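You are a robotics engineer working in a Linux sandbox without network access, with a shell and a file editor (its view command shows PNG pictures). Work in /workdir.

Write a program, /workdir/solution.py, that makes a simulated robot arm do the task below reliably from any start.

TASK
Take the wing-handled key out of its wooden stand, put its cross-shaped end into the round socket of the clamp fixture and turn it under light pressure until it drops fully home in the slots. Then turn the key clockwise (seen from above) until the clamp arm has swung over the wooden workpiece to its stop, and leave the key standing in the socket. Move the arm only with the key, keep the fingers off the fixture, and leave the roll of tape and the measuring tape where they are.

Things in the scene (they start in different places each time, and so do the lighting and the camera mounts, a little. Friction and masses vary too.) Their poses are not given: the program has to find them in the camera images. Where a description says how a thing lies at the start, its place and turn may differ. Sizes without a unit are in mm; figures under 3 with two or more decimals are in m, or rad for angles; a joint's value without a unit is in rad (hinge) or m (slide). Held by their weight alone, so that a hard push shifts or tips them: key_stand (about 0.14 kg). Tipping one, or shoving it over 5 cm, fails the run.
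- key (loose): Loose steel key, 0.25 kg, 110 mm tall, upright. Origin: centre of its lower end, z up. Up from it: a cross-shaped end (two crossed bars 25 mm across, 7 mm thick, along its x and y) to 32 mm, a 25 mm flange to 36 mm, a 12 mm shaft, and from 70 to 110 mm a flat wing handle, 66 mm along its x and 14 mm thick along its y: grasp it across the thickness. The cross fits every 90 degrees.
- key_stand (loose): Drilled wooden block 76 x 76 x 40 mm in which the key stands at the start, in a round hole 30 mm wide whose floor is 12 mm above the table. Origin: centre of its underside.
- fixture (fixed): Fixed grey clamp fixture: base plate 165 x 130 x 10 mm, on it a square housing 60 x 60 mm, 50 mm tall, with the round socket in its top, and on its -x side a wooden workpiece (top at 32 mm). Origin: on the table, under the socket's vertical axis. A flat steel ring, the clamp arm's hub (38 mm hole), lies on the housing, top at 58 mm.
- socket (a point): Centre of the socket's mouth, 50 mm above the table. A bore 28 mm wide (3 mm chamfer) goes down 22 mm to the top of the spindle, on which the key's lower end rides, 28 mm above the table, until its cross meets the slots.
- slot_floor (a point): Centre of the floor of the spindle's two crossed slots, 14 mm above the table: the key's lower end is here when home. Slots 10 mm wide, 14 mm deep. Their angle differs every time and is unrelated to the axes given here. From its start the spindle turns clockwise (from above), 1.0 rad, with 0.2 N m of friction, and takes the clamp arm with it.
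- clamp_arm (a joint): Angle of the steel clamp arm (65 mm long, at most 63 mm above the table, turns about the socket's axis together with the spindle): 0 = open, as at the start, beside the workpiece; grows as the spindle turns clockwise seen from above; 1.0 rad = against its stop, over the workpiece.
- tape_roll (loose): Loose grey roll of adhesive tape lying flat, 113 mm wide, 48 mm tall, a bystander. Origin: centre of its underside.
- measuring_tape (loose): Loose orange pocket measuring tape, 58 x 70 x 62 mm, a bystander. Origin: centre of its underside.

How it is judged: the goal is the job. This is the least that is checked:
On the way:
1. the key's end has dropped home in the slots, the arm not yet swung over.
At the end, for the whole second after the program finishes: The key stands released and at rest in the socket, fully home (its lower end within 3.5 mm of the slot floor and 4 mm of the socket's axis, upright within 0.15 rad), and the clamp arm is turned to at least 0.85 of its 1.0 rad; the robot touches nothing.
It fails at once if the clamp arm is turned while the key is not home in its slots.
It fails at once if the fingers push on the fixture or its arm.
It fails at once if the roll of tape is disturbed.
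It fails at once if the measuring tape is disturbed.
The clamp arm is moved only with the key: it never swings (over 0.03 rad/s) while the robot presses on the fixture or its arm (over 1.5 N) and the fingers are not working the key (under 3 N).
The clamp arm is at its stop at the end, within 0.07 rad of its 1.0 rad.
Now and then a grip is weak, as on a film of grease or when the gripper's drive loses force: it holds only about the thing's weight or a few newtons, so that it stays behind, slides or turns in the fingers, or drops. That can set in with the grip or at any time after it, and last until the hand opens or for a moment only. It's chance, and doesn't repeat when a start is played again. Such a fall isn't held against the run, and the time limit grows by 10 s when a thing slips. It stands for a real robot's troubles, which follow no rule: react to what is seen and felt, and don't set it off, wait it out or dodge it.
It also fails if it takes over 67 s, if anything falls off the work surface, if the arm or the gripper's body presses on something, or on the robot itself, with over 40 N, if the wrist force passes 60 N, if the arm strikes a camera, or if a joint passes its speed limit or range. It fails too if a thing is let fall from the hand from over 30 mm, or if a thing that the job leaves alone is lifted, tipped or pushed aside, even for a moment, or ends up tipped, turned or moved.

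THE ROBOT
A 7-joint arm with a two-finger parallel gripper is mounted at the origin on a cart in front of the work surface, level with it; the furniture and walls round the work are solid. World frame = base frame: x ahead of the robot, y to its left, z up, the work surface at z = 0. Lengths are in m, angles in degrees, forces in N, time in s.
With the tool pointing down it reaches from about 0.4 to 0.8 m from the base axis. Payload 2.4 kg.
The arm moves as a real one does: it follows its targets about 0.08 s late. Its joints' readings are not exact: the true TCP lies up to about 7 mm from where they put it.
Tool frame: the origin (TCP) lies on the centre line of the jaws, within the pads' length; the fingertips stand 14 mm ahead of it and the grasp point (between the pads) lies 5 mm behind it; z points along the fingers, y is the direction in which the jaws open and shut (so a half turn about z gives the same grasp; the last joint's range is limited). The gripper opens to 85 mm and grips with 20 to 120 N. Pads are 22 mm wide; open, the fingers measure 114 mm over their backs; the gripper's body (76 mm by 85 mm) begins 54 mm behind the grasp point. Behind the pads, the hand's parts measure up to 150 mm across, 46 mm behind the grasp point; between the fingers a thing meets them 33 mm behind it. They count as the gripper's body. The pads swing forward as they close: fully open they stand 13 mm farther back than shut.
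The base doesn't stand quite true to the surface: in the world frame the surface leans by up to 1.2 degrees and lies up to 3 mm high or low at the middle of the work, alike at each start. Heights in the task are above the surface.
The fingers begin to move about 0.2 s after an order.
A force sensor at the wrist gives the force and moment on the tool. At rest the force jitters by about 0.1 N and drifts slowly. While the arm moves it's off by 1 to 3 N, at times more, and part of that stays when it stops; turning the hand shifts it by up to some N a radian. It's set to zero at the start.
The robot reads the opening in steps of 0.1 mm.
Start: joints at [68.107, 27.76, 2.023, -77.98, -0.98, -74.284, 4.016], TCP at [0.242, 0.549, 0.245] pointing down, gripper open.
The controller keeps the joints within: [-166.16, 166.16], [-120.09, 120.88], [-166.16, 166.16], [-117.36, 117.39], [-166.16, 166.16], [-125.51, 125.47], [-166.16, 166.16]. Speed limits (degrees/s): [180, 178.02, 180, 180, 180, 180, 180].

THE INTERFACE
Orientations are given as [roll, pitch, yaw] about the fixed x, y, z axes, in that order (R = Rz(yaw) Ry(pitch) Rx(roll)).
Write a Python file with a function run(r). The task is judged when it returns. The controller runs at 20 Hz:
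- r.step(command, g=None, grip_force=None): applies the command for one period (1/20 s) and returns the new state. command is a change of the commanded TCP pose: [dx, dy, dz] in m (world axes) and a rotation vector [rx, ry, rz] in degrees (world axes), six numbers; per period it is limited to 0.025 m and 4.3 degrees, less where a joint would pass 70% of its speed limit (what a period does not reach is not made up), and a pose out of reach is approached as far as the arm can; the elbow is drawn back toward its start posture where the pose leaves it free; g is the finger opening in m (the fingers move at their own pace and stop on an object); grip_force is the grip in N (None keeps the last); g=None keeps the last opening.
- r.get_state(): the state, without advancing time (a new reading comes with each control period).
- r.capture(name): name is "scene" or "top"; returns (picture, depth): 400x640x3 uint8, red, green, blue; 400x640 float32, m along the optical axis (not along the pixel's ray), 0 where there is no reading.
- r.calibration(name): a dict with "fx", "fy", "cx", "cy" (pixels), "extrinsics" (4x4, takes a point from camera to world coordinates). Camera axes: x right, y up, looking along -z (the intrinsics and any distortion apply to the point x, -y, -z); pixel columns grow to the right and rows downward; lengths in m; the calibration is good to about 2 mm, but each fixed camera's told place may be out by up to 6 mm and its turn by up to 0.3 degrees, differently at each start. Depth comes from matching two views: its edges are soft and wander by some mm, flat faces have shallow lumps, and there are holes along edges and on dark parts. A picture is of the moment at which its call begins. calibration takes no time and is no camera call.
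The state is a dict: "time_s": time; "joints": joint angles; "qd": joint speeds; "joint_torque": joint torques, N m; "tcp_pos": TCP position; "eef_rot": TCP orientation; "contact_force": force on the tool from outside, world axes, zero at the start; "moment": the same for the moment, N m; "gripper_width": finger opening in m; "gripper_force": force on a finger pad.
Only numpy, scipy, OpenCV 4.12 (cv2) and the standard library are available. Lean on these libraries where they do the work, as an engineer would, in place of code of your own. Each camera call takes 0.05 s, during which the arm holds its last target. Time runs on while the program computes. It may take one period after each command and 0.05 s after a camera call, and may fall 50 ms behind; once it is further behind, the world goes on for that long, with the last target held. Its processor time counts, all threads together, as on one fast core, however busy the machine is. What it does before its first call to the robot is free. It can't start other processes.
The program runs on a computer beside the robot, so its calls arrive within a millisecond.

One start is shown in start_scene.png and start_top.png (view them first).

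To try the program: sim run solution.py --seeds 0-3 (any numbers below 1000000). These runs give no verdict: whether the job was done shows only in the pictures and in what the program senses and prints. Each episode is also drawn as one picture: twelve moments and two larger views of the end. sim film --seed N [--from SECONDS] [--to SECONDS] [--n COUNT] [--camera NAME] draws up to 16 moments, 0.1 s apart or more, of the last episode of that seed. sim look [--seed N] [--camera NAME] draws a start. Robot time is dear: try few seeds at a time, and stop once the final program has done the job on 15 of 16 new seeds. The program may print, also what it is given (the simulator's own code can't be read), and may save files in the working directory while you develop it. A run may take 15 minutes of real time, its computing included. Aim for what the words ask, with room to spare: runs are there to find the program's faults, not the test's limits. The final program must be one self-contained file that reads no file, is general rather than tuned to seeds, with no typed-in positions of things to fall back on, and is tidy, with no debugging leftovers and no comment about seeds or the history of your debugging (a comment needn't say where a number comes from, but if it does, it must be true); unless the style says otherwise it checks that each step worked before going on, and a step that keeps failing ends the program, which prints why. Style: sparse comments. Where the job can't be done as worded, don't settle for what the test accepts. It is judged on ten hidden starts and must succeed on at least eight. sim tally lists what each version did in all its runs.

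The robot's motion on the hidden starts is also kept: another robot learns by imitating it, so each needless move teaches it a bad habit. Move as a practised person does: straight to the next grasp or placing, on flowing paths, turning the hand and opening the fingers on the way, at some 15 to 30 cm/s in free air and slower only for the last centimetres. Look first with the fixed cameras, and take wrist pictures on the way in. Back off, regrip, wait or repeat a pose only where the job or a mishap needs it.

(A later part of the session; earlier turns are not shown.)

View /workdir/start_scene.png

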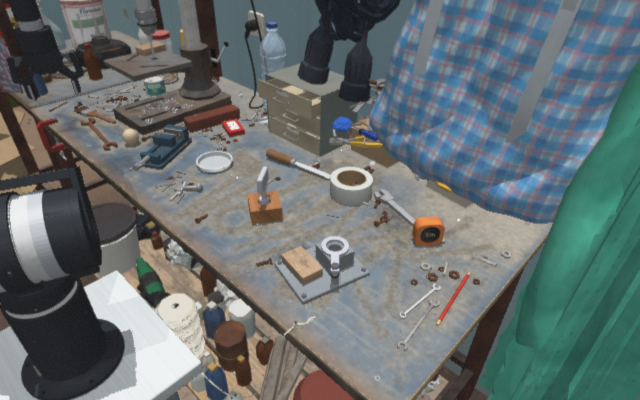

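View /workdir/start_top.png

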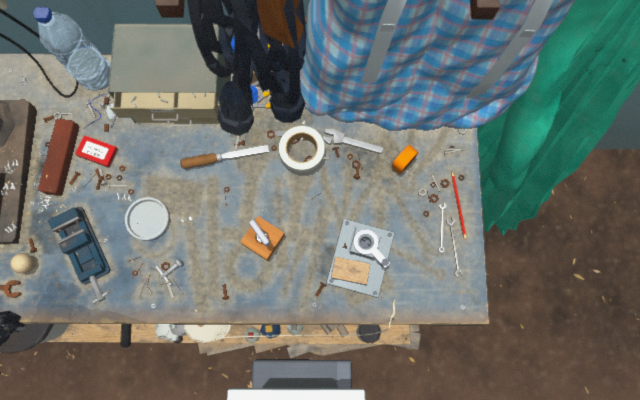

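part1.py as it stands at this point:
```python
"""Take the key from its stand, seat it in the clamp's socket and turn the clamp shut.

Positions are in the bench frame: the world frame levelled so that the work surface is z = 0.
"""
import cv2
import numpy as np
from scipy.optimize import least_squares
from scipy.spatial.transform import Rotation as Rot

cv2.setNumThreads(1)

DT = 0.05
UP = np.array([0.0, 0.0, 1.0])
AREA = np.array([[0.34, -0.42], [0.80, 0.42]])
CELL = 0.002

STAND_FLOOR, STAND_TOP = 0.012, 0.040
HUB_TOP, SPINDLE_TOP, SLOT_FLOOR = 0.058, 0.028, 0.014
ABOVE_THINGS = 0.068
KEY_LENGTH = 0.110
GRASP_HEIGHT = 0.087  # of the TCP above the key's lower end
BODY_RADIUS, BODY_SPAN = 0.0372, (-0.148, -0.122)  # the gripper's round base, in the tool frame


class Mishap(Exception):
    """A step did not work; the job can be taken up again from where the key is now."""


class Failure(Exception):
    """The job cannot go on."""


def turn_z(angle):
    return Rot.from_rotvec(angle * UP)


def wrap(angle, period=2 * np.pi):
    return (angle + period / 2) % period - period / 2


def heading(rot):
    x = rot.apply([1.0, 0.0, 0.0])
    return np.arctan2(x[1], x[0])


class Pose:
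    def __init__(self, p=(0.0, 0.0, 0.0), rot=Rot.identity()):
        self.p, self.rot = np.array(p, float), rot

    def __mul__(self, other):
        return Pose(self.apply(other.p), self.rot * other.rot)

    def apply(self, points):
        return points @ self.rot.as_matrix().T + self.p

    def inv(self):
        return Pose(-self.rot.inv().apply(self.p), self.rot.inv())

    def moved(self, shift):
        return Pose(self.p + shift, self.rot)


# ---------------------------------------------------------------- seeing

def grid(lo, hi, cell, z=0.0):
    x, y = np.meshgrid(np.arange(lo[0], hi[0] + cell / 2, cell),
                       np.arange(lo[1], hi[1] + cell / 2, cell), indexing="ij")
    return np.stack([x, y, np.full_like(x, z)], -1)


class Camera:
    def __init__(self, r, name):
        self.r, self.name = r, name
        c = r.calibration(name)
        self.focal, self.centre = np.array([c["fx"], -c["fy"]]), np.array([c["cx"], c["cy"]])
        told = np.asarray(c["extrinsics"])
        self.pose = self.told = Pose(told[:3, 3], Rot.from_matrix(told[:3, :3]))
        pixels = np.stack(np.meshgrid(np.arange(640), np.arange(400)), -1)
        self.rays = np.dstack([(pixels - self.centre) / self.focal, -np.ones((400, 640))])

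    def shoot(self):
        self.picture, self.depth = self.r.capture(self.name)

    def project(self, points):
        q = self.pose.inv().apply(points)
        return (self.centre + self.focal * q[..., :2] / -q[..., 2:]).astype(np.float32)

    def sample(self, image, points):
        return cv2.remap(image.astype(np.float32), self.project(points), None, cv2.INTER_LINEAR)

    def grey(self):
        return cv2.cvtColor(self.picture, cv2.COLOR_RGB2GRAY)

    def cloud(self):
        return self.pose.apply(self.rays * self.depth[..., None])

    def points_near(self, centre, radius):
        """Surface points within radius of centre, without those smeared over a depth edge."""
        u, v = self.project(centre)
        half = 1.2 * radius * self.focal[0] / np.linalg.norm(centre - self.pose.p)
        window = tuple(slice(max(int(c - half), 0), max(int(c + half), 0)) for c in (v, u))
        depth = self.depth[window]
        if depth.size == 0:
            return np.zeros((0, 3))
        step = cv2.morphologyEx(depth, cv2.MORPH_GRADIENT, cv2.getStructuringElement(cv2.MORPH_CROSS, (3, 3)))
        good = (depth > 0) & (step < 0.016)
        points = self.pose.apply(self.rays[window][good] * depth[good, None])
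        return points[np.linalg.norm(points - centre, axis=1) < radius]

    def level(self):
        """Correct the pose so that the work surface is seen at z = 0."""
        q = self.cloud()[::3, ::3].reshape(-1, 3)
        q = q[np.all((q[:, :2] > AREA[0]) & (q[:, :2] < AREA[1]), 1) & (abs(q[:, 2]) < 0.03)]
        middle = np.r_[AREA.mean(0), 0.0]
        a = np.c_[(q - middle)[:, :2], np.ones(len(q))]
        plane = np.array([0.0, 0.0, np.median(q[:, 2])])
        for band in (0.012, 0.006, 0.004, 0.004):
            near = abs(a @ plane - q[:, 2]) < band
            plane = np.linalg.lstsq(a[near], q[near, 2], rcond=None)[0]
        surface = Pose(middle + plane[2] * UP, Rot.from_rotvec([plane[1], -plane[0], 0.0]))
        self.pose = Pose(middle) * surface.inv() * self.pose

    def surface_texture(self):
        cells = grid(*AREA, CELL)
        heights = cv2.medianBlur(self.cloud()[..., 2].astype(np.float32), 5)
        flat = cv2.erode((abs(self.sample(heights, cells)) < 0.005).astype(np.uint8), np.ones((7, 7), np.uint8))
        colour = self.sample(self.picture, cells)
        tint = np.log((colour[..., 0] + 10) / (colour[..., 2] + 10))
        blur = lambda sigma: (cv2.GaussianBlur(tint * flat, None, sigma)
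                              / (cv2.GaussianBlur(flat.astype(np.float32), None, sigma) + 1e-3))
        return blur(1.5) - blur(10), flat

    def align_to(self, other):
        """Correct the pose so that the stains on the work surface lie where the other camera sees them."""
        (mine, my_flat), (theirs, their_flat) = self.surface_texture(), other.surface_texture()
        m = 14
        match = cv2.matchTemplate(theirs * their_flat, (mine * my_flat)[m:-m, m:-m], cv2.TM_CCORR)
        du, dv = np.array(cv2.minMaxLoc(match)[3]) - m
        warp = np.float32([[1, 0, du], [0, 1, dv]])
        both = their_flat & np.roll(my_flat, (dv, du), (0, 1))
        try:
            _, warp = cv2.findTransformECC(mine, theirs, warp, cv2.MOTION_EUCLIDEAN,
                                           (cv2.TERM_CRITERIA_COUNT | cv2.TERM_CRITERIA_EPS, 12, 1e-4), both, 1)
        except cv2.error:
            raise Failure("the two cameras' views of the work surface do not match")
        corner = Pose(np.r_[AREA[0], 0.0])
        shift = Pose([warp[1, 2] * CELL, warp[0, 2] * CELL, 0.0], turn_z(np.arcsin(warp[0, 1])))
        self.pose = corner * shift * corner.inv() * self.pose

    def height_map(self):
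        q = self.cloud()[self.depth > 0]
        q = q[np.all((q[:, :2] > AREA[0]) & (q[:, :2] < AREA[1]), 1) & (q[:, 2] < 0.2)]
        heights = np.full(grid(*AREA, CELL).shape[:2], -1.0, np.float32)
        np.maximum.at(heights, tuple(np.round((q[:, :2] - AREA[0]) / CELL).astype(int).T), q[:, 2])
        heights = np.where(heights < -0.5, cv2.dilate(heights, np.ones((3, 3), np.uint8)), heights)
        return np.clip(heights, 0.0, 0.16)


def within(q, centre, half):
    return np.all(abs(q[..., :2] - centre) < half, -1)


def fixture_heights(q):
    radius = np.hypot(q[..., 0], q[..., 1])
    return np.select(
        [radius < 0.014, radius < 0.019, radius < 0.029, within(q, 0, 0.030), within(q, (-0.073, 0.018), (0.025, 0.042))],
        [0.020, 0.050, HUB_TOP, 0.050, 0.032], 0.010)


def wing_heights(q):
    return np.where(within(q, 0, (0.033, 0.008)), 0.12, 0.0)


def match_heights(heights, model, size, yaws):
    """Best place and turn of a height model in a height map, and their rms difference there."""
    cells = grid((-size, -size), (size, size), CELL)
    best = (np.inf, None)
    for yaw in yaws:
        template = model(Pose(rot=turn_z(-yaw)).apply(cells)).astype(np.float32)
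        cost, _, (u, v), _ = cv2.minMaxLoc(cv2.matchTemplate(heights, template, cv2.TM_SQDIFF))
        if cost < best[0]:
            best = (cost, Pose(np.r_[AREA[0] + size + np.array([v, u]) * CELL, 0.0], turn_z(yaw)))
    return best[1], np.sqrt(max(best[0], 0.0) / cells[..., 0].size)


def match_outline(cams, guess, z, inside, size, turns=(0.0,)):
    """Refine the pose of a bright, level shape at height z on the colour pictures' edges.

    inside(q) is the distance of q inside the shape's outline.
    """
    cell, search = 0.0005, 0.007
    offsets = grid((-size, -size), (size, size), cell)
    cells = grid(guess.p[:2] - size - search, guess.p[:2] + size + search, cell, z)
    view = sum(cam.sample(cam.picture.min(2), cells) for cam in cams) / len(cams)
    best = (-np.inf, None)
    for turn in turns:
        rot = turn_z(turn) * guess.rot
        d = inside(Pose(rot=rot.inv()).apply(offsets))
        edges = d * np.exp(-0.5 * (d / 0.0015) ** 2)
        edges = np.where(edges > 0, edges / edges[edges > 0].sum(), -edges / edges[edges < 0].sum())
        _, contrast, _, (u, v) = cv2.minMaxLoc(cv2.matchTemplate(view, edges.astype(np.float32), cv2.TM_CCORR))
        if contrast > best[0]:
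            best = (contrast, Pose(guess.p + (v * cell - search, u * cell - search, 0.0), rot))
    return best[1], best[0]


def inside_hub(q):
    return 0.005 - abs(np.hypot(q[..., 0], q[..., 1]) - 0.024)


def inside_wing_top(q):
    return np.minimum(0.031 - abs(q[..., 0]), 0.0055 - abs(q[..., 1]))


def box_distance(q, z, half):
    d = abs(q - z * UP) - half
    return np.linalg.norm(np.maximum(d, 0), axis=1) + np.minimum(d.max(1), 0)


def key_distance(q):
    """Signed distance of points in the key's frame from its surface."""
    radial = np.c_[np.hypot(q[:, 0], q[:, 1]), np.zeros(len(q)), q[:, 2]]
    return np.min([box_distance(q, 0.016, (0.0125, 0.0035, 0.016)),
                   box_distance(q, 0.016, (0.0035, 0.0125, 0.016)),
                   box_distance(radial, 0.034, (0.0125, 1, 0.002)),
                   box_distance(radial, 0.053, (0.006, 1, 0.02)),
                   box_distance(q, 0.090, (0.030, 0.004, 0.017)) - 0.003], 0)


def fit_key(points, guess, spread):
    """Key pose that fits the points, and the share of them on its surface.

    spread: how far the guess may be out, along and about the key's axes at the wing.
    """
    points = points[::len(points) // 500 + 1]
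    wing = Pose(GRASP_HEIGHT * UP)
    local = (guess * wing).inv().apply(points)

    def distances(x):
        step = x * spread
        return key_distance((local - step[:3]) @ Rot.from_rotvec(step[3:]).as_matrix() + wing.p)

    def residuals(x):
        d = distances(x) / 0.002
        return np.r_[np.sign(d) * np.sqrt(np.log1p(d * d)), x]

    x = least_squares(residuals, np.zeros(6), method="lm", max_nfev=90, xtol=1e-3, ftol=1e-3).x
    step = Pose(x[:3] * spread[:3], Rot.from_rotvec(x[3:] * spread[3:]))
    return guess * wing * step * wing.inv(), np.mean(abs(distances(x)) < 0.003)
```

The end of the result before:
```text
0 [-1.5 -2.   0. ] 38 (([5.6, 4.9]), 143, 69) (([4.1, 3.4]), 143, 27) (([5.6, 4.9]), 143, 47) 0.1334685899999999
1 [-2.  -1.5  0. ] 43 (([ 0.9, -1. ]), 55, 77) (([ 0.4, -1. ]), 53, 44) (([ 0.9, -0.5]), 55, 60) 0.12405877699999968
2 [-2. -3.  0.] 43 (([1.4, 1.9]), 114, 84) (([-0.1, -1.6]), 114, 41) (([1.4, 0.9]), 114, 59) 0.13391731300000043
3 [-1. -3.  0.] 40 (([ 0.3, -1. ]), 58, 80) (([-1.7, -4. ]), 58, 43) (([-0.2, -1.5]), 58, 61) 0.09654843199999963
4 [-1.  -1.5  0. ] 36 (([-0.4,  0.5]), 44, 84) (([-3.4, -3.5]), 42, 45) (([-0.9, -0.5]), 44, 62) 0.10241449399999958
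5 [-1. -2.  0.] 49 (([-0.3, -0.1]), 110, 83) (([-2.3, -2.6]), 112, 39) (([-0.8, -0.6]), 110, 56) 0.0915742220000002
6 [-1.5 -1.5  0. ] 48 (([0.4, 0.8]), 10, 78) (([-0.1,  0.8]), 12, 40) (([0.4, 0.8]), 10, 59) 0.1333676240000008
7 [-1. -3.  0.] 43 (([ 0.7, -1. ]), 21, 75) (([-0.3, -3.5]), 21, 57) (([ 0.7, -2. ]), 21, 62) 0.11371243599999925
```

```bash
cd /workdir; python3 - <<'E'
s=open('part1.py').read()
a=s.index("    def surface_texture"); b=s.index("    def height_map")
s=s[:a]+s[b:]
a=s.index("    def grey"); b=s.index("    def cloud")
s=s[:a]+s[b:]
s=s.replace("size, turns=(0.0,)):","size, search, turns=(0.0,)):").replace("cell, search = 0.0005, 0.007","cell = 0.0005")
s=s.replace("def match_outline(cams,","def match_outline(cam,").replace("sum(cam.sample(cam.picture.min(2), cells) for cam in cams) / len(cams)","cam.sample(cam.picture.min(2), cells)")
s+='''

def find_socket(top):
    heights = np.minimum(top.height_map(), 0.07)
    rough, _ = match_heights(heights, fixture_heights, 0.05, np.radians(np.arange(0, 90, 15)))
    socket, contrast = match_outline(top, rough, HUB_TOP, inside_hub, 0.035, 0.008)
    if contrast < 12:
        raise Failure("the clamp's socket is not to be seen")
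    return socket.p


def refine_standing_key(cam, guess):
    points = cam.points_near(guess.p + 0.085 * UP, 0.06)
    points = points[points[:, 2] > guess.p[2] + 0.04]
    if len(points) < 25:
        raise Failure("the key is not to be seen")
    rough, _ = fit_key(points, guess, np.array([0.01, 0.01, 1e-4, 1e-4, 1e-4, 0.1]))
    rough = Pose(np.r_[rough.p[:2], guess.p[2]], turn_z(heading(rough.rot)))
    return match_outline(cam, rough, guess.p[2] + KEY_LENGTH - 0.001, inside_wing_top, 0.037, 0.008,
                         np.radians(np.arange(-10, 11, 2.5)))[0]


def find_key_in_stand(top):
    heights = top.height_map()
    tall = np.select([heights > 0.135, heights > 0.095], [0.3, 0.12], 0.0).astype(np.float32)
    rough, _ = match_heights(tall, wing_heights, 0.046, np.radians(np.arange(0, 180, 12)))
    return refine_standing_key(top, rough.moved(STAND_FLOOR * UP))


def clamp_angle(cam, socket, candidates):
    """Direction in which the clamp arm points."""
    q = cam.points_near(socket + HUB_TOP * UP, 0.07) - socket
    q = q[(abs(q[:, 2] - HUB_TOP) < 0.007) & (np.hypot(q[:, 0], q[:, 1]) > 0.046)]
    if len(q) < 8:
        return None
    return np.angle(np.median(q[:, 0]) + 1j * np.median(q[:, 1]))


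def hand_offset(cam, hand):
    """Level shift from the given hand pose to where the gripper's round base is seen."""
    q = hand.inv().apply(cam.points_near(hand.apply(np.mean(BODY_SPAN) * UP), 0.06))
    q = q[(q[:, 2] > BODY_SPAN[0]) & (q[:, 2] < BODY_SPAN[1])]
    if len(q) < 80:
        return None
    fit = least_squares(lambda c: (np.hypot(*(q[:, :2] - c / 1000).T) - BODY_RADIUS) * 1000, np.zeros(2),
                        loss="soft_l1", xtol=1e-3)
    if np.median(abs(fit.fun)) > 2.0:
        return None
    return hand.rot.apply(np.r_[fit.x / 1000, 0.0]) * (1, 1, 0)


def held_key(cam, hand, guess):
    """Pose of the key in or under the hand and the quality of the fit."""
    points = cam.points_near(guess.apply(0.045 * UP), 0.085)
    q = hand.inv().apply(points)
    beside_pads = (abs(q[:, 0]) > 0.017) & (q[:, 2] > -0.022)
    points = points[(points[:, 2] > ABOVE_THINGS) & (abs(q[:, 1]) < 0.022) & (beside_pads | (q[:, 2] > 0.021))]
    if len(points) < 25:
        return None, 0.0
    return fit_key(points, guess, np.array([0.004, 0.003, 0.008, 0.003, 0.05, 0.003]))


# ---------------------------------------------------------------- moving

class Stroke:
    """A straight move with soft ends. Strokes that overlap in time add up to a flowing path."""

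    def __init__(self, start, duration, shift, turn):
        self.start, self.end, self.shift, self.turn = start, start + duration, shift, turn

    def apply(self, pose, t):
        total = self.end - self.start
        ramp = min(RAMP, total / 2)
        t = min(max(t - self.start, 0.0), total)
        gone = lambda u: u - ramp / 2 if u > ramp else (u - ramp / np.pi * np.sin(np.pi * u / ramp)) / 2
        share = gone(t) / (total - ramp) if t < total / 2 else 1 - gone(total - t) / (total - ramp)
        return Pose(pose.p + share * self.shift, Rot.from_rotvec(share * self.turn) * pose.rot)


class Arm:
    """Poses here are those the joints' readings give."""

    def __init__(self, r, bench):
        self.r, self.bench = r, bench
        self.opening, self.clock = None, 0.0
        self.read(r.get_state())
        self.target = self.pose
        self.stop()

    def read(self, state):
        to_bench = self.bench.inv()
        self.pose = to_bench * Pose(state["tcp_pos"], Rot.from_euler("xyz", state["eef_rot"], degrees=True))
        self.force, self.moment = to_bench.rot.apply([state["contact_force"], state["moment"]])
        self.width, self.squeeze = state["gripper_width"], state["gripper_force"]
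        self.joints = np.radians(state["joints"])

    def command(self, target):
        shift = target.p - self.target.p
        turn = (target.rot * self.target.rot.inv()).as_rotvec()
        share = 1 / max(1.0, np.linalg.norm(shift) / 0.024, np.linalg.norm(turn) / np.radians(4.2))
        self.target = Pose(self.target.p + share * shift, Rot.from_rotvec(share * turn) * self.target.rot)
        shift, turn = self.bench.rot.apply(share * np.array([shift, turn]))
        self.read(self.r.step(np.r_[shift, np.degrees(turn)], self.opening, GRIP_FORCE))

    def stop(self):
        self.origin, self.strokes = self.target, []

    def planned(self, t=np.inf):
        pose = self.origin
        for stroke in self.strokes:
            pose = stroke.apply(pose, t)
        return pose

    def plan(self, goal, start=None, duration=None, speed=SPEED):
        """Add a stroke from the end of the planned path to goal; returns the time at which it ends."""
        end = self.planned()
        shift, turn = goal.p - end.p, (goal.rot * end.rot.inv()).as_rotvec()
        if duration is None:
            duration = max(np.linalg.norm(shift) / speed, np.linalg.norm(turn) / TURN_SPEED) + RAMP
        self.strokes.append(Stroke(self.clock if start is None else max(start, self.clock), duration, shift, turn))
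        return self.strokes[-1].end

    def advance(self, periods=1.0):
        self.clock += periods * DT
        self.command(self.planned(self.clock))

    def follow(self, until=None, check=None):
        finish = until is None
        if finish:
            until = max([stroke.end for stroke in self.strokes], default=self.clock)
        while self.clock < until - 1e-6:
            self.advance()
            if check:
                check()
        if finish:
            self.stop()

    def shoot(self, cam):
        """Take a picture on the move; the steps before and after make up for the period it takes."""
        self.advance(1.5)
        cam.shoot()
        self.clock += DT / 2

    def nudge(self, target):
        self.command(target)
        self.stop()


# ---------------------------------------------------------------- the job

class Job:
    def __init__(self, r):
        self.top, self.scene = Camera(r, "top"), Camera(r, "scene")
        for cam in (self.top, self.scene):
            cam.shoot()
            cam.level()
        self.socket = find_socket(self.top)
        self.key = find_key_in_stand(self.top)
        self.tie_cameras()
        benches = [cam.told * cam.pose.inv() for cam in (self.top, self.scene)]
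        self.arm = Arm(r, Pose(np.mean([b.p for b in benches], 0), Rot.concatenate([b.rot for b in benches]).mean()))
        self.bias = np.zeros(3)  # from the hand's pose as read to its pose as seen
        self.grip = None  # the key's pose in the hand
        self.tare = np.zeros(3)

    def tie_cameras(self):
        """Shift and turn the scene camera so that it sees socket and key where the top camera does."""
        hub, _ = match_outline(self.scene, Pose(self.socket), HUB_TOP, inside_hub, 0.035, 0.02)
        self.scene.pose = self.scene.pose.moved(self.socket - hub.p)
        key = refine_standing_key(self.scene, self.key)
        seen, true = (complex(*(k.p - self.socket)[:2]) for k in (key, self.key))
        print('tie', (self.socket-hub.p)*1e3, (key.p-self.key.p)*1e3)
        turn = np.clip(np.angle(true / seen), -0.01, 0.01)
        self.scene.pose = Pose(self.socket, turn_z(turn)) * Pose(-self.socket) * self.scene.pose

    def hand(self):
        return self.arm.pose.moved(self.bias)

    def hand_for(self, key):
        return (key * self.grip.inv()).moved(-self.bias)

    def height(self):
        return (self.hand() * self.grip).p[2]

    def sight_hand(self, weight):
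        self.arm.shoot(self.scene)
        offset = hand_offset(self.scene, self.hand())
        print('hand', None if offset is None else (self.bias+offset)*1e3)
        if offset is not None:
            self.bias = self.bias + weight * offset

    def guard(self):
        if np.linalg.norm(self.arm.force) > 12:
            self.arm.nudge(self.arm.pose)
            raise Mishap("the hand met something on its way")

    def wrist_angle(self, place, yaw):
        """The last joint's angle with the hand pointing down over place."""
        now = self.arm.pose
        swing = np.arctan2(place[1], place[0]) - np.arctan2(now.p[1], now.p[0])
        return self.arm.joints[6] + swing - wrap(yaw - heading(now.rot))

    def grasp(self):
        arm = self.arm
        self.grip = Pose(GRASP_HEIGHT * UP, Rot.from_euler("x", np.pi))
        here = heading(arm.pose.rot)
        yaws = here + wrap(heading(self.key.rot) - here + np.array([0, np.pi]))

        def turning(yaw):
            at_socket = self.wrist_angle(self.socket, yaw)
            return (abs(yaw - here) + 1.5 * abs(at_socket - np.clip(at_socket, *WRIST_AT_SOCKET))
                    + 10 * (abs(self.wrist_angle(self.key.p, yaw)) > WRIST_LIMIT))

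        self.key = Pose(self.key.p, turn_z(min(yaws, key=turning)))
        arm.opening = OPENING
        above = arm.plan(self.hand_for(self.key.moved(0.075 * UP)))
        down = arm.plan(self.hand_for(self.key), above - 0.3, 0.95)
        for moment, weight in ((above - 0.6, 1.0), (above - 0.35, 0.5), (above - 0.1, 0.4)):
            arm.follow(moment, self.guard)
            self.sight_hand(weight)
            arm.plan(self.hand_for(self.key), duration=0.45)
        arm.follow(down - 0.2, self.guard)
        arm.opening = 0.0
        arm.follow(check=self.guard)
        for _ in range(20):
            arm.advance()
            if arm.squeeze > 0.5 * GRIP_FORCE:
                break
        if abs(arm.width - 0.0135) > 0.003:
            raise Mishap("the fingers did not close on the key's wing")

    def carrying(self):
        self.guard()
        if self.arm.width < 0.009:
            raise Mishap("the key slipped out of the fingers")

    def sight_key(self, weight):
        self.sight_hand(0.35)
        hand = self.hand()
        seen, quality = held_key(self.scene, hand, hand * self.grip)
        if seen is None:
            print('no key'); return
        change = self.grip.inv() * hand.inv() * seen
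        print('key', self.arm.clock, change.p*1e3, change.apply(GRASP_HEIGHT*UP)*1e3, np.degrees(change.rot.as_rotvec()), quality, (seen.p-(hand*self.grip).p)*1e3)

    def carry(self):
        arm = self.arm
        yaw = heading(self.key.rot)
        wrist = self.wrist_angle(self.socket, yaw)
        rot = turn_z(yaw + wrist - np.clip(wrist, *WRIST_AT_SOCKET))
        over = lambda z: self.hand_for(Pose(self.socket + z * UP, rot))
        lifted = arm.plan(arm.target.moved((CARRY_HEIGHT - self.height()) * UP))
        above = arm.plan(over(CARRY_HEIGHT), lifted - 0.35)
        down = arm.plan(over(HUB_TOP + 0.002), above - 0.25, 0.85)
        for moment in (above - 0.55, above - 0.3, above - 0.05):
            arm.follow(moment, self.carrying)
            self.sight_key(0.3)
            arm.plan(over(HUB_TOP + 0.002), duration=0.45)
        forces = []
        arm.follow(down - 0.15, lambda: (self.carrying(), forces.append(arm.force)))
        self.tare = np.median(forces, 0)
        arm.stop()

    def press(self, speed, turn=0.0):
        """One period of bearing down lightly on the key and giving way sideways; returns the force on it."""
        arm = self.arm
        force = arm.force - self.tare
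        side = np.linalg.norm(force[:2])
        shift = force * (1, 1, 0) * SIDE_GIVE * np.clip(side - 0.8, 0, 12) / max(side, 1e-6)
        if force[2] < TOUCH:
            shift[2] = -speed * DT
        else:
            shift[2] = max(DOWN_GIVE * (force[2] - PRESS), arm.pose.p[2] - MAX_LEAD - arm.target.p[2])
        pivot = (arm.target * self.grip).p
        arm.nudge(Pose(pivot + shift, turn_z(turn)) * Pose(-pivot) * arm.target)
        if arm.width < 0.009:
            raise Mishap("the key slipped out of the fingers")
        return arm.force - self.tare

    def torque(self):
        """Moment on the key about its own axis, anticlockwise."""
        lever = (self.hand() * self.grip).p - self.hand().apply(-SENSOR * UP)
        return self.arm.moment[2] - np.cross(lever, self.arm.force - self.tare)[2]

    def untwist(self):
        torque = self.torque()
        return TWIST_GIVE * (torque - np.clip(torque, -0.04, 0.04))

    def lower(self):
        """Lower the key until it stands on something."""
        heights = []
        for _ in range(140):
            z = self.height()
            floor = SPINDLE_TOP if z > SPINDLE_TOP - 0.004 else SLOT_FLOOR
            force = self.press(np.clip(3 * (z - floor), 0.012, 0.026), self.untwist())
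            heights = heights + [z] if force[2] > TOUCH else []
            settled = np.linalg.norm(force[:2]) < 2 or len(heights) > 20
            if len(heights) >= 3 and settled and heights[-3] - z < 0.0002:
                return
            if z < SLOT_FLOOR - 0.02:
                break
        raise Mishap("the key did not come to stand")

    def find_slots(self):
        """Turn anticlockwise, against the spindle's stop, so that the clamp cannot move before the key is home."""
        level, turned = self.height(), 0.0
        while turned < np.radians(115):
            riding = self.arm.force[2] - self.tare[2] > TOUCH and self.torque() > -0.12
            turn = SEARCH_SPEED * DT if riding else self.untwist()
            self.press(0.015, turn)
            turned += max(turn, 0.003)
            if self.height() < level - 0.002:
                return
        raise Mishap("the key found no slots")

    def turn_clamp(self):
        start, turned = heading(self.arm.pose.rot), 0.0
        for i in range(120):
            speed = min(0.2 + 0.15 * i, np.clip(3.0 * (1.05 - turned), 0.2, CLAMP_SPEED))
            self.press(0.005, -speed * DT)
            turned = wrap(start - heading(self.arm.pose.rot))
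            if self.torque() > STOP_TORQUE:
                break
        print('turned', turned)
        for _ in range(4):
            self.press(0.005, self.untwist())

    def let_go(self):
        arm = self.arm
        arm.stop()
        arm.opening = OPENING
        for _ in range(20):
            arm.advance()
            if arm.width > 0.025:
                break
        arm.plan(arm.target.moved(0.075 * UP))
        arm.follow()

    def do(self):
        self.grasp()
        self.carry()
        self.lower()
        print('stand', self.arm.clock, self.height(), ((self.hand()*self.grip).p-self.socket)*1e3)
        self.sight_key(0)
        if self.height() > 0.04:
            raise Failure('rim')
        if self.height() > 0.021:
            self.find_slots()
            self.lower()
        print('home', self.height(), ((self.hand()*self.grip).p-self.socket)*1e3)
        self.sight_key(0)
        self.turn_clamp()
        print('end', self.height(), ((self.hand()*self.grip).p-self.socket)*1e3)
        self.let_go()
        self.scene.shoot()


def run(r):
    try:
        Job(r).do()
    except (Mishap, Failure) as reason:
        print("Giving up:", reason)
'''
s=s.replace('''

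class Mishap''','''SENSOR = 0.155

SPEED, TURN_SPEED, RAMP = 0.28, 1.2, 0.5
SEARCH_SPEED, CLAMP_SPEED = 0.5, 0.8
OPENING, GRIP_FORCE = 0.05, 70.0
CARRY_HEIGHT = 0.10
WRIST_LIMIT, WRIST_AT_SOCKET = np.radians(150), np.radians([-40, 70])
TOUCH, PRESS, STOP_TORQUE = 3.0, 7.0, 0.45
SIDE_GIVE, DOWN_GIVE, TWIST_GIVE, MAX_LEAD = 6e-5, 3e-5, 0.015, 0.0012


class Mishap''',1)
open('solution.py','w').write(s)
E
cat > mkdev.py <<'E'
import sys
s=open('solution.py').read()
s+='''

import pickle as _pk, time as _tm, sys as _sys
np.set_printoptions(suppress=True, precision=1, linewidth=200)
_run = run
class _Rec:
    def __init__(s, r): s.r=r; s.log=[]; s.pics=[]; s.job=None
    def calibration(s,n): return s.r.calibration(n)
    def get_state(s): return s.r.get_state()
    def capture(s,n):
        st=s.r.get_state(); o=s.r.capture(n); s.pics.append((n,st,o,s.info())); return o
    def info(s):
        f=_sys._getframe(); names=[]
        while f:
            if isinstance(f.f_locals.get('self'),Job): names.append(f.f_code.co_name); s.job=f.f_locals['self']
            f=f.f_back
        j=s.job; d={'where':names[::-1]}
        if j is not None and getattr(j,'grip',None) is not None:
            d.update(bias=j.bias,tare=j.tare,grip=(j.grip.p,j.grip.rot.as_quat()),target=(j.arm.target.p,j.arm.target.rot.as_quat()))
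        return d
    def step(s,c,g=None,f=None):
        i=s.info()
        if HOOK: c,g,f=HOOK(s,i,c,g,f)
        st=s.r.step(c,g,f); s.log.append((c,g,st,i))
        if np.linalg.norm(st['contact_force'])>40: s.save()
        return st
    def save(s):
        j=s.job; P=lambda p:(p.p,p.rot.as_quat())
        d=dict(log=s.log,pics=s.pics,cal={n:s.r.calibration(n) for n in ('top','scene')})
        if hasattr(j,'arm'): d.update(socket=j.socket,bench=P(j.arm.bench),top=P(j.top.pose),scene=P(j.scene.pose))
        _pk.dump(d,open('data/run_%d.pkl'%s.id,'wb'))
HOOK=None
def run(r):
    rec=_Rec(r); rec.id=int(_tm.time()*10)%10000000; print('log',rec.id)
    try: _run(rec)
    finally: rec.save()
'''
if len(sys.argv)>1: s+=open(sys.argv[1]).read()
open('dev.py','w').write(s)
E
cat > show.py <<'E'
import pickle,sys,glob
exec(open('solution.py').read())
np.set_printoptions(suppress=True,linewidth=200,formatter={'float':lambda x:'%6.1f'%x})
f=sorted(glob.glob('data/run_*'))[int(sys.argv[1])] if sys.argv[1][0]=='-' else 'data/run_%s.pkl'%sys.argv[1]
d=pickle.load(open(f,'rb')); P=lambda t:Pose(t[0],Rot.from_quat(t[1])); B=P(d['bench']).inv()
t0=float(sys.argv[2]) if len(sys.argv)>2 else 0; t1=float(sys.argv[3]) if len(sys.argv)>3 else 999; n=int(sys.argv[4]) if len(sys.argv)>4 else 1
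for c,g,s,i in d['log'][::n]:
    if not t0<=s['time_s']<=t1 or 'grip' not in i: continue
    h=B*Pose(s['tcp_pos'],Rot.from_euler('xyz',s['eef_rot'],degrees=True)); k=h.moved(i['bias'])*P(i['grip']); T=P(i['target'])
    print('%.2f %-11s'%(s['time_s'],[w for w in i['where'] if w not in('press',)][-1][:11]),(k.p-d['socket'])*1e3,'lead',(T.p-h.p)*1e3,'yaw %6.1f %5.1f'%(np.degrees(heading(h.rot)),np.degrees(wrap(heading(T.rot)-heading(h.rot)))),'F',s['contact_force']-i['tare'],'M',(s['moment']*1e3).astype(int),'w %.1f %.0f q %.0f %.0f'%(s['gripper_width']*1e3,s['gripper_force'],s['joints'][3],s['joints'][6]))
E
python3 mkdev.py; sim run dev.py --seeds 3-3; python3 show.py -1 3.5
```

```text
seed 3: ran (9.06 s, 0.11 s of it while the program computed)
  peaks (forces smoothed over 0.04 s; joint_speed as a share of its limit): {'wrist_N': 15.11, 'joint_speed': 0.3}
  printed:
    log 2155119
    tie [ 1.5 -4.   0. ] [-1.  0.  0.]
    hand [-1.9 -5.4  0. ]
    hand [-2.2 -5.4  0. ]
    hand [-2.8 -4.7  0. ]
    hand [-0.4 -6.7  0. ]
    key 5.84999999999999 [ 3.9 -2.2 -1.8] [ 3.1 -2.2 85.2] [-0.  -0.5 -0. ] 0.949685534591195 [ 4.2  1.5 -1.8]
    hand [-0.4 -5.8  0. ]
    key 6.09999999999999 [ 3.2 -1.3 -2.4] [ 3.5 -1.4 84.6] [0.  0.2 0. ] 0.9710144927536232 [ 3.1  1.5 -2.4]
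    hand [-0.2 -7.2  0. ]
    key 6.34999999999999 [ 5.7 -0.2 -1.2] [ 3.  -0.1 85.8] [-0.  -1.7 -0. ] 0.9552238805970149 [ 4.   4.  -1.2]
    stand 6.7499999999999885 0.0512064024810507 [ 0.5  0.4 51.2]
    hand [-0.3 -6.3  0. ]
    key 6.849999999999989 [ 2.3 -0.9 -1.3] [ 4.  -0.8 85.6] [-0.1  1.1 -0. ] 0.9528301886792453 [ 2.2  1.1 -1.3]
    Giving up: rim
seed 3 drawn, picture: /workdir/pics/film_11_3.png
1 run
3.51 sight_hand  [  16.6 -279.8   83.4] lead [   1.2   -0.8   -8.7] yaw   57.7   0.2 F [  -0.8    0.1    0.7] M [-10  46   0] w 50.0 0 q -89 -81
3.61 grasp       [  18.2 -279.4   75.6] lead [  -0.6   -1.0  -10.4] yaw   57.8  -0.0 F [  -0.5    0.4    0.7] M [48 27 -6] w 50.0 0 q -90 -81
3.66 grasp       [  19.0 -279.7   70.3] lead [  -1.2   -0.8  -12.4] yaw   57.9  -0.0 F [   0.4   -0.3    1.0] M [-7 -4  6] w 50.0 0 q -90 -81
3.71 grasp       [  19.0 -279.7   62.8] lead [  -1.1   -0.8  -12.7] yaw   57.9  -0.0 F [   0.3    0.1    0.3] M [ 1  1 -7] w 50.0 0 q -91 -81
3.76 grasp       [  18.4 -279.4   54.5] lead [  -0.6   -1.2  -12.3] yaw   57.9  -0.1 F [  -0.1    0.1    0.1] M [-4  9  2] w 50.0 0 q -91 -81
3.81 grasp       [  18.0 -279.2   46.3] lead [  -0.3   -1.4  -11.5] yaw   57.9  -0.1 F [   0.6    0.5   -0.1] M [-3 -4 -7] w 50.0 0 q -92 -81
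3.86 grasp       [  17.9 -279.2   38.4] lead [  -0.2   -1.5  -10.3] yaw   57.9  -0.1 F [  -0.2    0.4   -0.7] M [-1 10  8] w 50.0 0 q -92 -81
3.91 grasp       [  17.8 -279.2   31.3] lead [  -0.1   -1.5   -8.7] yaw   57.9  -0.1 F [   0.2    0.5   -0.2] M [ 4 -1  0] w 50.0 0 q -92 -81
3.96 grasp       [  17.7 -279.1   25.0] lead [  -0.0   -1.6   -6.8] yaw   57.9  -0.1 F [   0.0   -0.3   -0.3] M [ 3  5 -6] w 50.0 0 q -93 -81
4.01 grasp       [  17.6 -279.2   19.9] lead [   0.0   -1.5   -4.8] yaw   57.9  -0.1 F [   0.2   -0.4   -0.4] M [ 2  5 -9] w 50.0 0 q -93 -81
4.06 grasp       [  17.5 -279.4   16.2] lead [   0.1   -1.3   -3.0] yaw   57.9  -0.1 F [   0.1   -0.6   -0.3] M [-4  8  6] w 50.0 0 q -93 -81
4.11 grasp       [  17.5 -279.7   13.8] lead [   0.1   -1.0   -1.6] yaw   57.9  -0.1 F [   0.1   -0.1   -0.4] M [10  4 -8] w 50.0 0 q -93 -81
4.16 grasp       [  17.7 -279.9   12.7] lead [  -0.0   -0.8   -0.7] yaw   57.9  -0.0 F [   0.1   -0.1   -0.5] M [ 4 -1 15] w 50.0 0 q -93 -81
4.21 grasp       [  17.7 -280.1   12.1] lead [  -0.1   -0.6   -0.1] yaw   57.9  -0.0 F [   0.2    0.0   -0.2] M [ 6 22  2] w 50.0 0 q -93 -81
4.26 grasp       [  17.7 -280.3   11.8] lead [  -0.1   -0.4    0.2] yaw   57.8  -0.0 F [   0.1   -0.1   -0.3] M [  7  12 -10] w 44.1 0 q -93 -81
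4.31 grasp       [  17.7 -280.4   11.7] lead [  -0.1   -0.4    0.3] yaw   57.8  -0.0 F [   0.0   -0.1   -0.2] M [18  1 14] w 36.7 0 q -94 -81
4.36 grasp       [  17.8 -280.4   11.8] lead [  -0.1   -0.3    0.2] yaw   57.8  -0.0 F [  -0.0   -0.3   -0.2] M [-12   5  15] w 29.2 0 q -94 -81
4.41 grasp       [  17.9 -280.4   12.0] lead [  -0.2   -0.3   -0.0] yaw   57.8  -0.0 F [  -0.1    0.0   -0.2] M [ 0  8 -7] w 21.7 0 q -94 -81
4.46 grasp       [  17.8 -280.4   12.2] lead [  -0.1   -0.3   -0.2] yaw   57.8  -0.0 F [  -4.9    2.9    2.4] M [ 79 199  50] w 14.2 4 q -94 -80
4.51 grasp       [  18.1 -280.6   12.4] lead [  -0.3   -0.2   -0.4] yaw   57.8  -0.0 F [   0.2   -0.0   -2.0] M [15 -1 -1] w 13.1 71 q -94 -80
4.56 carry       [  18.0 -280.5   12.3] lead [  -0.3   -0.3   -0.2] yaw   57.8   0.0 F [   0.0   -0.3   -0.3] M [-72 -38  -7] w 13.1 71 q -94 -80
4.61 carry       [  18.0 -280.5   12.4] lead [  -0.2   -0.3    0.7] yaw   57.8   0.0 F [   0.1   -0.2   -2.2] M [-13  -3   2] w 13.1 71 q -94 -80
4.66 carry       [  18.0 -280.4   12.7] lead [  -0.2   -0.4    2.7] yaw   57.8   0.0 F [   0.1   -0.0   -3.2] M [ 4 -6  5] w 13.1 71 q -94 -80
4.71 carry       [  17.5 -280.2   14.0] lead [   0.2   -0.5    5.6] yaw   57.8   0.0 F [   0.6    0.0   -3.6] M [-23 -29 -10] w 13.1 71 q -94 -80
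4.76 carry       [  16.0 -279.8   16.7] lead [   1.4   -0.8    9.2] yaw   57.8   0.0 F [  -0.3    0.3   -4.5] M [  2  35 -10] w 13.1 71 q -94 -80
4.81 carry       [  15.2 -279.6   21.8] lead [   2.1   -1.0   12.3] yaw   57.8   0.0 F [  -0.5    0.3   -4.9] M [27 53 -9] w 13.1 71 q -94 -80
4.86 carry       [  15.3 -279.7   29.5] lead [   1.9   -0.9   14.3] yaw   57.8   0.0 F [  -0.1    0.5   -4.6] M [-7 17  0] w 13.1 71 q -93 -79
4.91 carry       [  16.0 -280.0   39.1] lead [   1.4   -0.7   15.3] yaw   57.8   0.0 F [  -0.1    0.8   -4.0] M [-10   4 -10] w 13.1 71 q -93 -79
4.96 carry       [  16.5 -280.1   49.8] lead [   1.0   -0.6   15.3] yaw   57.8   0.0 F [  -0.1    0.2   -3.4] M [-2  3 20] w 13.1 71 q -92 -79
5.01 carry       [  16.9 -280.3   60.9] lead [   0.7   -0.4   14.3] yaw   57.8   0.0 F [   0.3   -0.1   -2.7] M [-3 -1  4] w 13.1 71 q -92 -79
5.06 carry       [  17.3 -280.4   71.6] lead [   0.3    0.2   12.2] yaw   57.8   0.0 F [   0.3   -0.4   -2.2] M [ -6  17 -13] w 13.1 71 q -91 -79
5.11 carry       [  17.8 -280.2   81.3] lead [  -0.1    1.7    9.3] yaw   57.8  -0.0 F [   0.3   -1.3   -2.3] M [-32   1  -6] w 13.1 71 q -91 -78
5.16 carry       [  18.0 -279.5   89.2] lead [  -0.4    4.3    6.1] yaw   57.6  -0.0 F [   0.5   -1.1   -1.8] M [-56  -3  -5] w 13.1 71 q -90 -78
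5.21 carry       [  17.9 -277.7   95.0] lead [  -0.6    7.8    3.1] yaw   57.4  -0.0 F [  -0.3   -1.7   -1.9] M [-100    9   -8] w 13.1 71 q -90 -77
5.26 carry       [  17.9 -273.7   98.8] lead [  -1.0   11.3    0.6] yaw   57.2  -0.1 F [   0.5   -2.0   -1.7] M [-109   30    0] w 13.1 71 q -90 -77
5.31 carry       [  18.1 -267.4  100.8] lead [  -1.7   14.6   -1.2] yaw   56.9  -0.1 F [   1.1   -1.9   -2.5] M [-136  -55    4] w 13.1 71 q -90 -76
5.36 carry       [  17.0 -258.4  101.3] lead [  -1.6   17.2   -1.6] yaw   56.6  -0.2 F [   0.6   -1.1   -1.9] M [-109    2   -5] w 13.1 71 q -91 -74
5.41 carry       [  15.7 -247.4  101.0] lead [  -1.2   19.1   -1.3] yaw   56.2  -0.3 F [   0.0   -1.0   -2.4] M [-96  16   4] w 13.1 71 q -92 -73
5.46 carry       [  14.6 -234.9  100.6] lead [  -1.0   20.3   -0.9] yaw   55.7  -0.4 F [  -0.1   -0.4   -2.9] M [-52  18 -20] w 13.1 71 q -92 -71
5.51 carry       [  13.6 -221.2  100.4] lead [  -1.0   20.7   -0.7] yaw   55.2  -0.4 F [  -0.2   -0.6   -3.7] M [-29   3  -5] w 13.1 71 q -93 -69
5.56 carry       [  12.7 -207.0  100.5] lead [  -1.0   20.4   -0.7] yaw   54.8  -0.5 F [   0.9   -0.6   -3.5] M [-8 11 -6] w 13.1 71 q -94 -67
5.61 carry       [  11.9 -192.6  100.6] lead [  -1.1   20.1   -0.8] yaw   54.3  -0.5 F [   0.3   -0.3   -2.5] M [10 21 -6] w 13.1 71 q -95 -65
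5.66 carry       [  11.1 -178.4  100.7] lead [  -1.1   19.8   -0.9] yaw   53.8  -0.6 F [  -0.2   -0.2   -2.3] M [ 3 -2  4] w 13.1 71 q -95 -63
5.71 carry       [  10.3 -164.3  100.8] lead [  -1.2   19.7   -1.0] yaw   53.3  -0.6 F [  -0.7    0.8   -1.5] M [ 9 12  0] w 13.1 71 q -96 -60
5.76 carry       [   9.5 -150.3  100.8] lead [  -1.2   19.7   -1.0] yaw   52.8  -0.6 F [   0.1   -0.0   -2.2] M [-1  0 -2] w 13.1 71 q -96 -58
5.81 carry       [   8.6 -136.3  100.8] lead [  -1.2   19.6   -1.0] yaw   52.3  -0.6 F [  -0.2   -0.1   -3.0] M [-8 -8  5] w 13.1 71 q -97 -56
5.86 carry       [   7.7 -122.3  100.9] lead [  -1.3   19.6   -1.0] yaw   51.7  -0.6 F [  -0.1   -0.2   -2.9] M [-6 14  5] w 13.1 71 q -97 -54
5.91 carry       [   6.9 -108.3  100.9] lead [  -1.3   19.6   -1.0] yaw   51.2  -0.6 F [  -1.3    0.2   -2.8] M [-2 37  8] w 13.1 71 q -97 -52
5.96 carry       [   6.0  -94.4  100.9] lead [  -1.3   19.6   -1.0] yaw   50.7  -0.6 F [   0.3   -0.1   -2.7] M [-5 20 -2] w 13.1 71 q -97 -49
6.01 sight_hand  [   5.1  -80.2  100.9] lead [  -1.7   26.2   -1.0] yaw   50.0  -0.7 F [  -0.9   -2.2   -3.6] M [-173   19    7] w 13.1 71 q -98 -47
6.11 carry       [   4.1  -52.7  100.9] lead [  -1.2   17.4   -1.0] yaw   49.4  -0.8 F [   0.2   -1.0   -2.4] M [-13   8  -1] w 13.1 71 q -98 -43
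6.16 carry       [   3.5  -42.1  101.0] lead [  -1.3   17.5   -1.0] yaw   48.7  -0.5 F [  -0.1   -1.7   -2.8] M [-78 -11   3] w 13.1 71 q -98 -41
6.21 carry       [   2.4  -29.8  100.8] lead [  -0.8   14.1   -0.8] yaw   48.3  -0.5 F [  -0.3    0.2   -2.2] M [105   2   7] w 13.1 71 q -98 -39
6.26 sight_hand  [   1.2  -18.9  100.6] lead [  -0.5   12.6   -0.7] yaw   48.0  -0.5 F [  -0.4    1.7   -2.8] M [86 29  0] w 13.1 71 q -98 -37
6.36 carry       [   0.4   -4.5  100.7] lead [   0.3    3.1   -1.6] yaw   47.7  -0.4 F [  -0.0    1.5   -3.0] M [109  27   0] w 13.1 71 q -98 -35
6.41 carry       [   0.1   -2.2  100.5] lead [   0.4    2.0   -2.9] yaw   47.5  -0.2 F [   0.0    0.6   -2.8] M [43 62 -7] w 13.1 71 q -98 -35
6.46 carry       [   0.7   -0.6   99.7] lead [  -0.2    0.7   -4.4] yaw   47.4  -0.1 F [  -0.2    0.1   -2.6] M [ 49  68 -29] w 13.1 71 q -98 -34
6.51 sight_hand  [   1.9    0.2   98.2] lead [  -1.3   -0.1   -7.8] yaw   47.3  -0.0 F [   0.0    0.0   -1.6] M [49 -3 -3] w 13.1 71 q -98 -34
6.61 carry       [   1.4   -0.4   91.4] lead [  -0.8   -0.1   -7.5] yaw   47.3   0.0 F [  -0.3   -0.1   -1.8] M [-30  78   0] w 13.1 71 q -98 -34
6.66 carry       [   1.5   -0.4   87.4] lead [  -0.9   -0.0   -8.0] yaw   47.3   0.0 F [   0.1    0.7   -2.5] M [ 5  5 14] w 13.1 71 q -99 -34
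6.71 carry       [   1.4   -0.5   82.2] lead [  -0.9    0.1   -7.5] yaw   47.3   0.0 F [  -0.0    0.4   -2.9] M [  4  -7 -16] w 13.1 71 q -99 -34
6.76 carry       [   0.8   -0.7   76.9] lead [  -0.5    0.3   -6.5] yaw   47.3  -0.0 F [   0.4    0.3   -2.9] M [-26  18 -20] w 13.1 71 q -99 -34
6.81 carry       [   0.2   -0.6   72.0] lead [  -0.1    0.3   -5.3] yaw   47.3  -0.0 F [   0.1   -0.0   -3.2] M [-6 26 -2] w 13.1 71 q -100 -34
6.86 carry       [  -0.1   -0.4   67.9] lead [   0.1    0.2   -4.0] yaw   47.3  -0.0 F [  -0.1    0.3   -3.6] M [-2 13 11] w 13.1 71 q -100 -34
6.91 carry       [  -0.2   -0.2   64.6] lead [   0.2    0.1   -2.7] yaw   47.3  -0.0 F [   0.2   -0.2   -3.3] M [ 4 19 -2] w 13.1 71 q -100 -34
6.96 carry       [  -0.3   -0.1   62.3] lead [   0.2    0.0   -1.6] yaw   47.3  -0.0 F [   0.0    0.2   -3.3] M [ 3 10 14] w 13.1 71 q -100 -34
7.01 lower       [  -0.2    0.0   60.8] lead [   0.1   -0.1   -1.5] yaw   47.3  -0.0 F [   0.1   -0.4   -0.1] M [-18  21  -7] w 13.1 71 q -100 -34
7.06 lower       [   0.1    0.2   59.9] lead [  -0.1   -0.2   -1.8] yaw   47.3  -0.0 F [   0.1   -0.4    0.4] M [-21  16   4] w 13.1 71 q -100 -34
7.11 lower       [   0.4    0.3   58.9] lead [  -0.4   -0.2   -2.2] yaw   47.3  -0.0 F [   0.2   -0.3    0.3] M [ 2 23 -7] w 13.1 71 q -100 -34
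7.16 lower       [   0.6    0.3   57.9] lead [  -0.5   -0.3   -2.4] yaw   47.3   0.0 F [   0.0   -0.4    0.2] M [ 13   8 -11] w 13.1 71 q -100 -34
7.21 lower       [   0.6    0.3   56.6] lead [  -0.4   -0.3   -2.4] yaw   47.3   0.0 F [   0.1   -0.2    0.3] M [ 6 18  0] w 13.1 71 q -101 -34
7.26 lower       [   0.5    0.3   55.3] lead [  -0.4   -0.3   -2.4] yaw   47.3   0.0 F [   0.0   -0.4    0.1] M [-13   6  -6] w 13.1 71 q -101 -34
7.31 lower       [   0.4    0.3   53.9] lead [  -0.3   -0.3   -2.3] yaw   47.3  -0.0 F [  -0.2   -0.6    0.0] M [ 2 23  8] w 13.1 71 q -101 -34
7.36 lower       [   0.4    0.3   52.5] lead [  -0.3   -0.3   -2.2] yaw   47.3   0.0 F [  -0.1   -0.4    0.1] M [ 7 15  7] w 13.1 71 q -101 -34
7.41 lower       [   0.3    0.3   51.2] lead [  -0.2   -0.3   -2.3] yaw   47.3   0.0 F [  -2.6   -0.9   11.3] M [-56 331   0] w 13.1 72 q -101 -34
7.46 lower       [   0.4    0.2   50.9] lead [  -0.4   -0.2   -0.9] yaw   47.3   0.0 F [  -3.3   -0.2   19.6] M [194 558  17] w 13.1 74 q -101 -34
7.51 lower       [   0.4    0.2   50.9] lead [  -0.6   -0.2   -0.5] yaw   47.3   0.0 F [  -2.9   -0.2   17.2] M [172 505  18] w 13.1 74 q -101 -34
7.56 lower       [   0.4    0.3   51.0] lead [  -0.7   -0.3   -0.3] yaw   47.3   0.0 F [  -2.2   -0.6   12.6] M [  3 440   2] w 13.1 73 q -101 -34
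7.61 lower       [   0.5    0.4   51.1] lead [  -0.8   -0.4   -0.3] yaw   47.3   0.0 F [  -2.1   -0.9    9.9] M [-80 421  -9] w 13.1 73 q -101 -34
7.66 lower       [   0.5    0.4   51.2] lead [  -0.9   -0.4   -0.2] yaw   47.3   0.0 F [  -1.0   -1.0    8.6] M [-128  190  -12] w 13.1 72 q -101 -34
7.71 sight_hand  [   0.5    0.4   51.2] lead [  -0.9   -0.4   -0.3] yaw   47.3   0.0 F [  -0.8   -1.0    8.4] M [-123  112    7] w 13.1 72 q -101 -34
```

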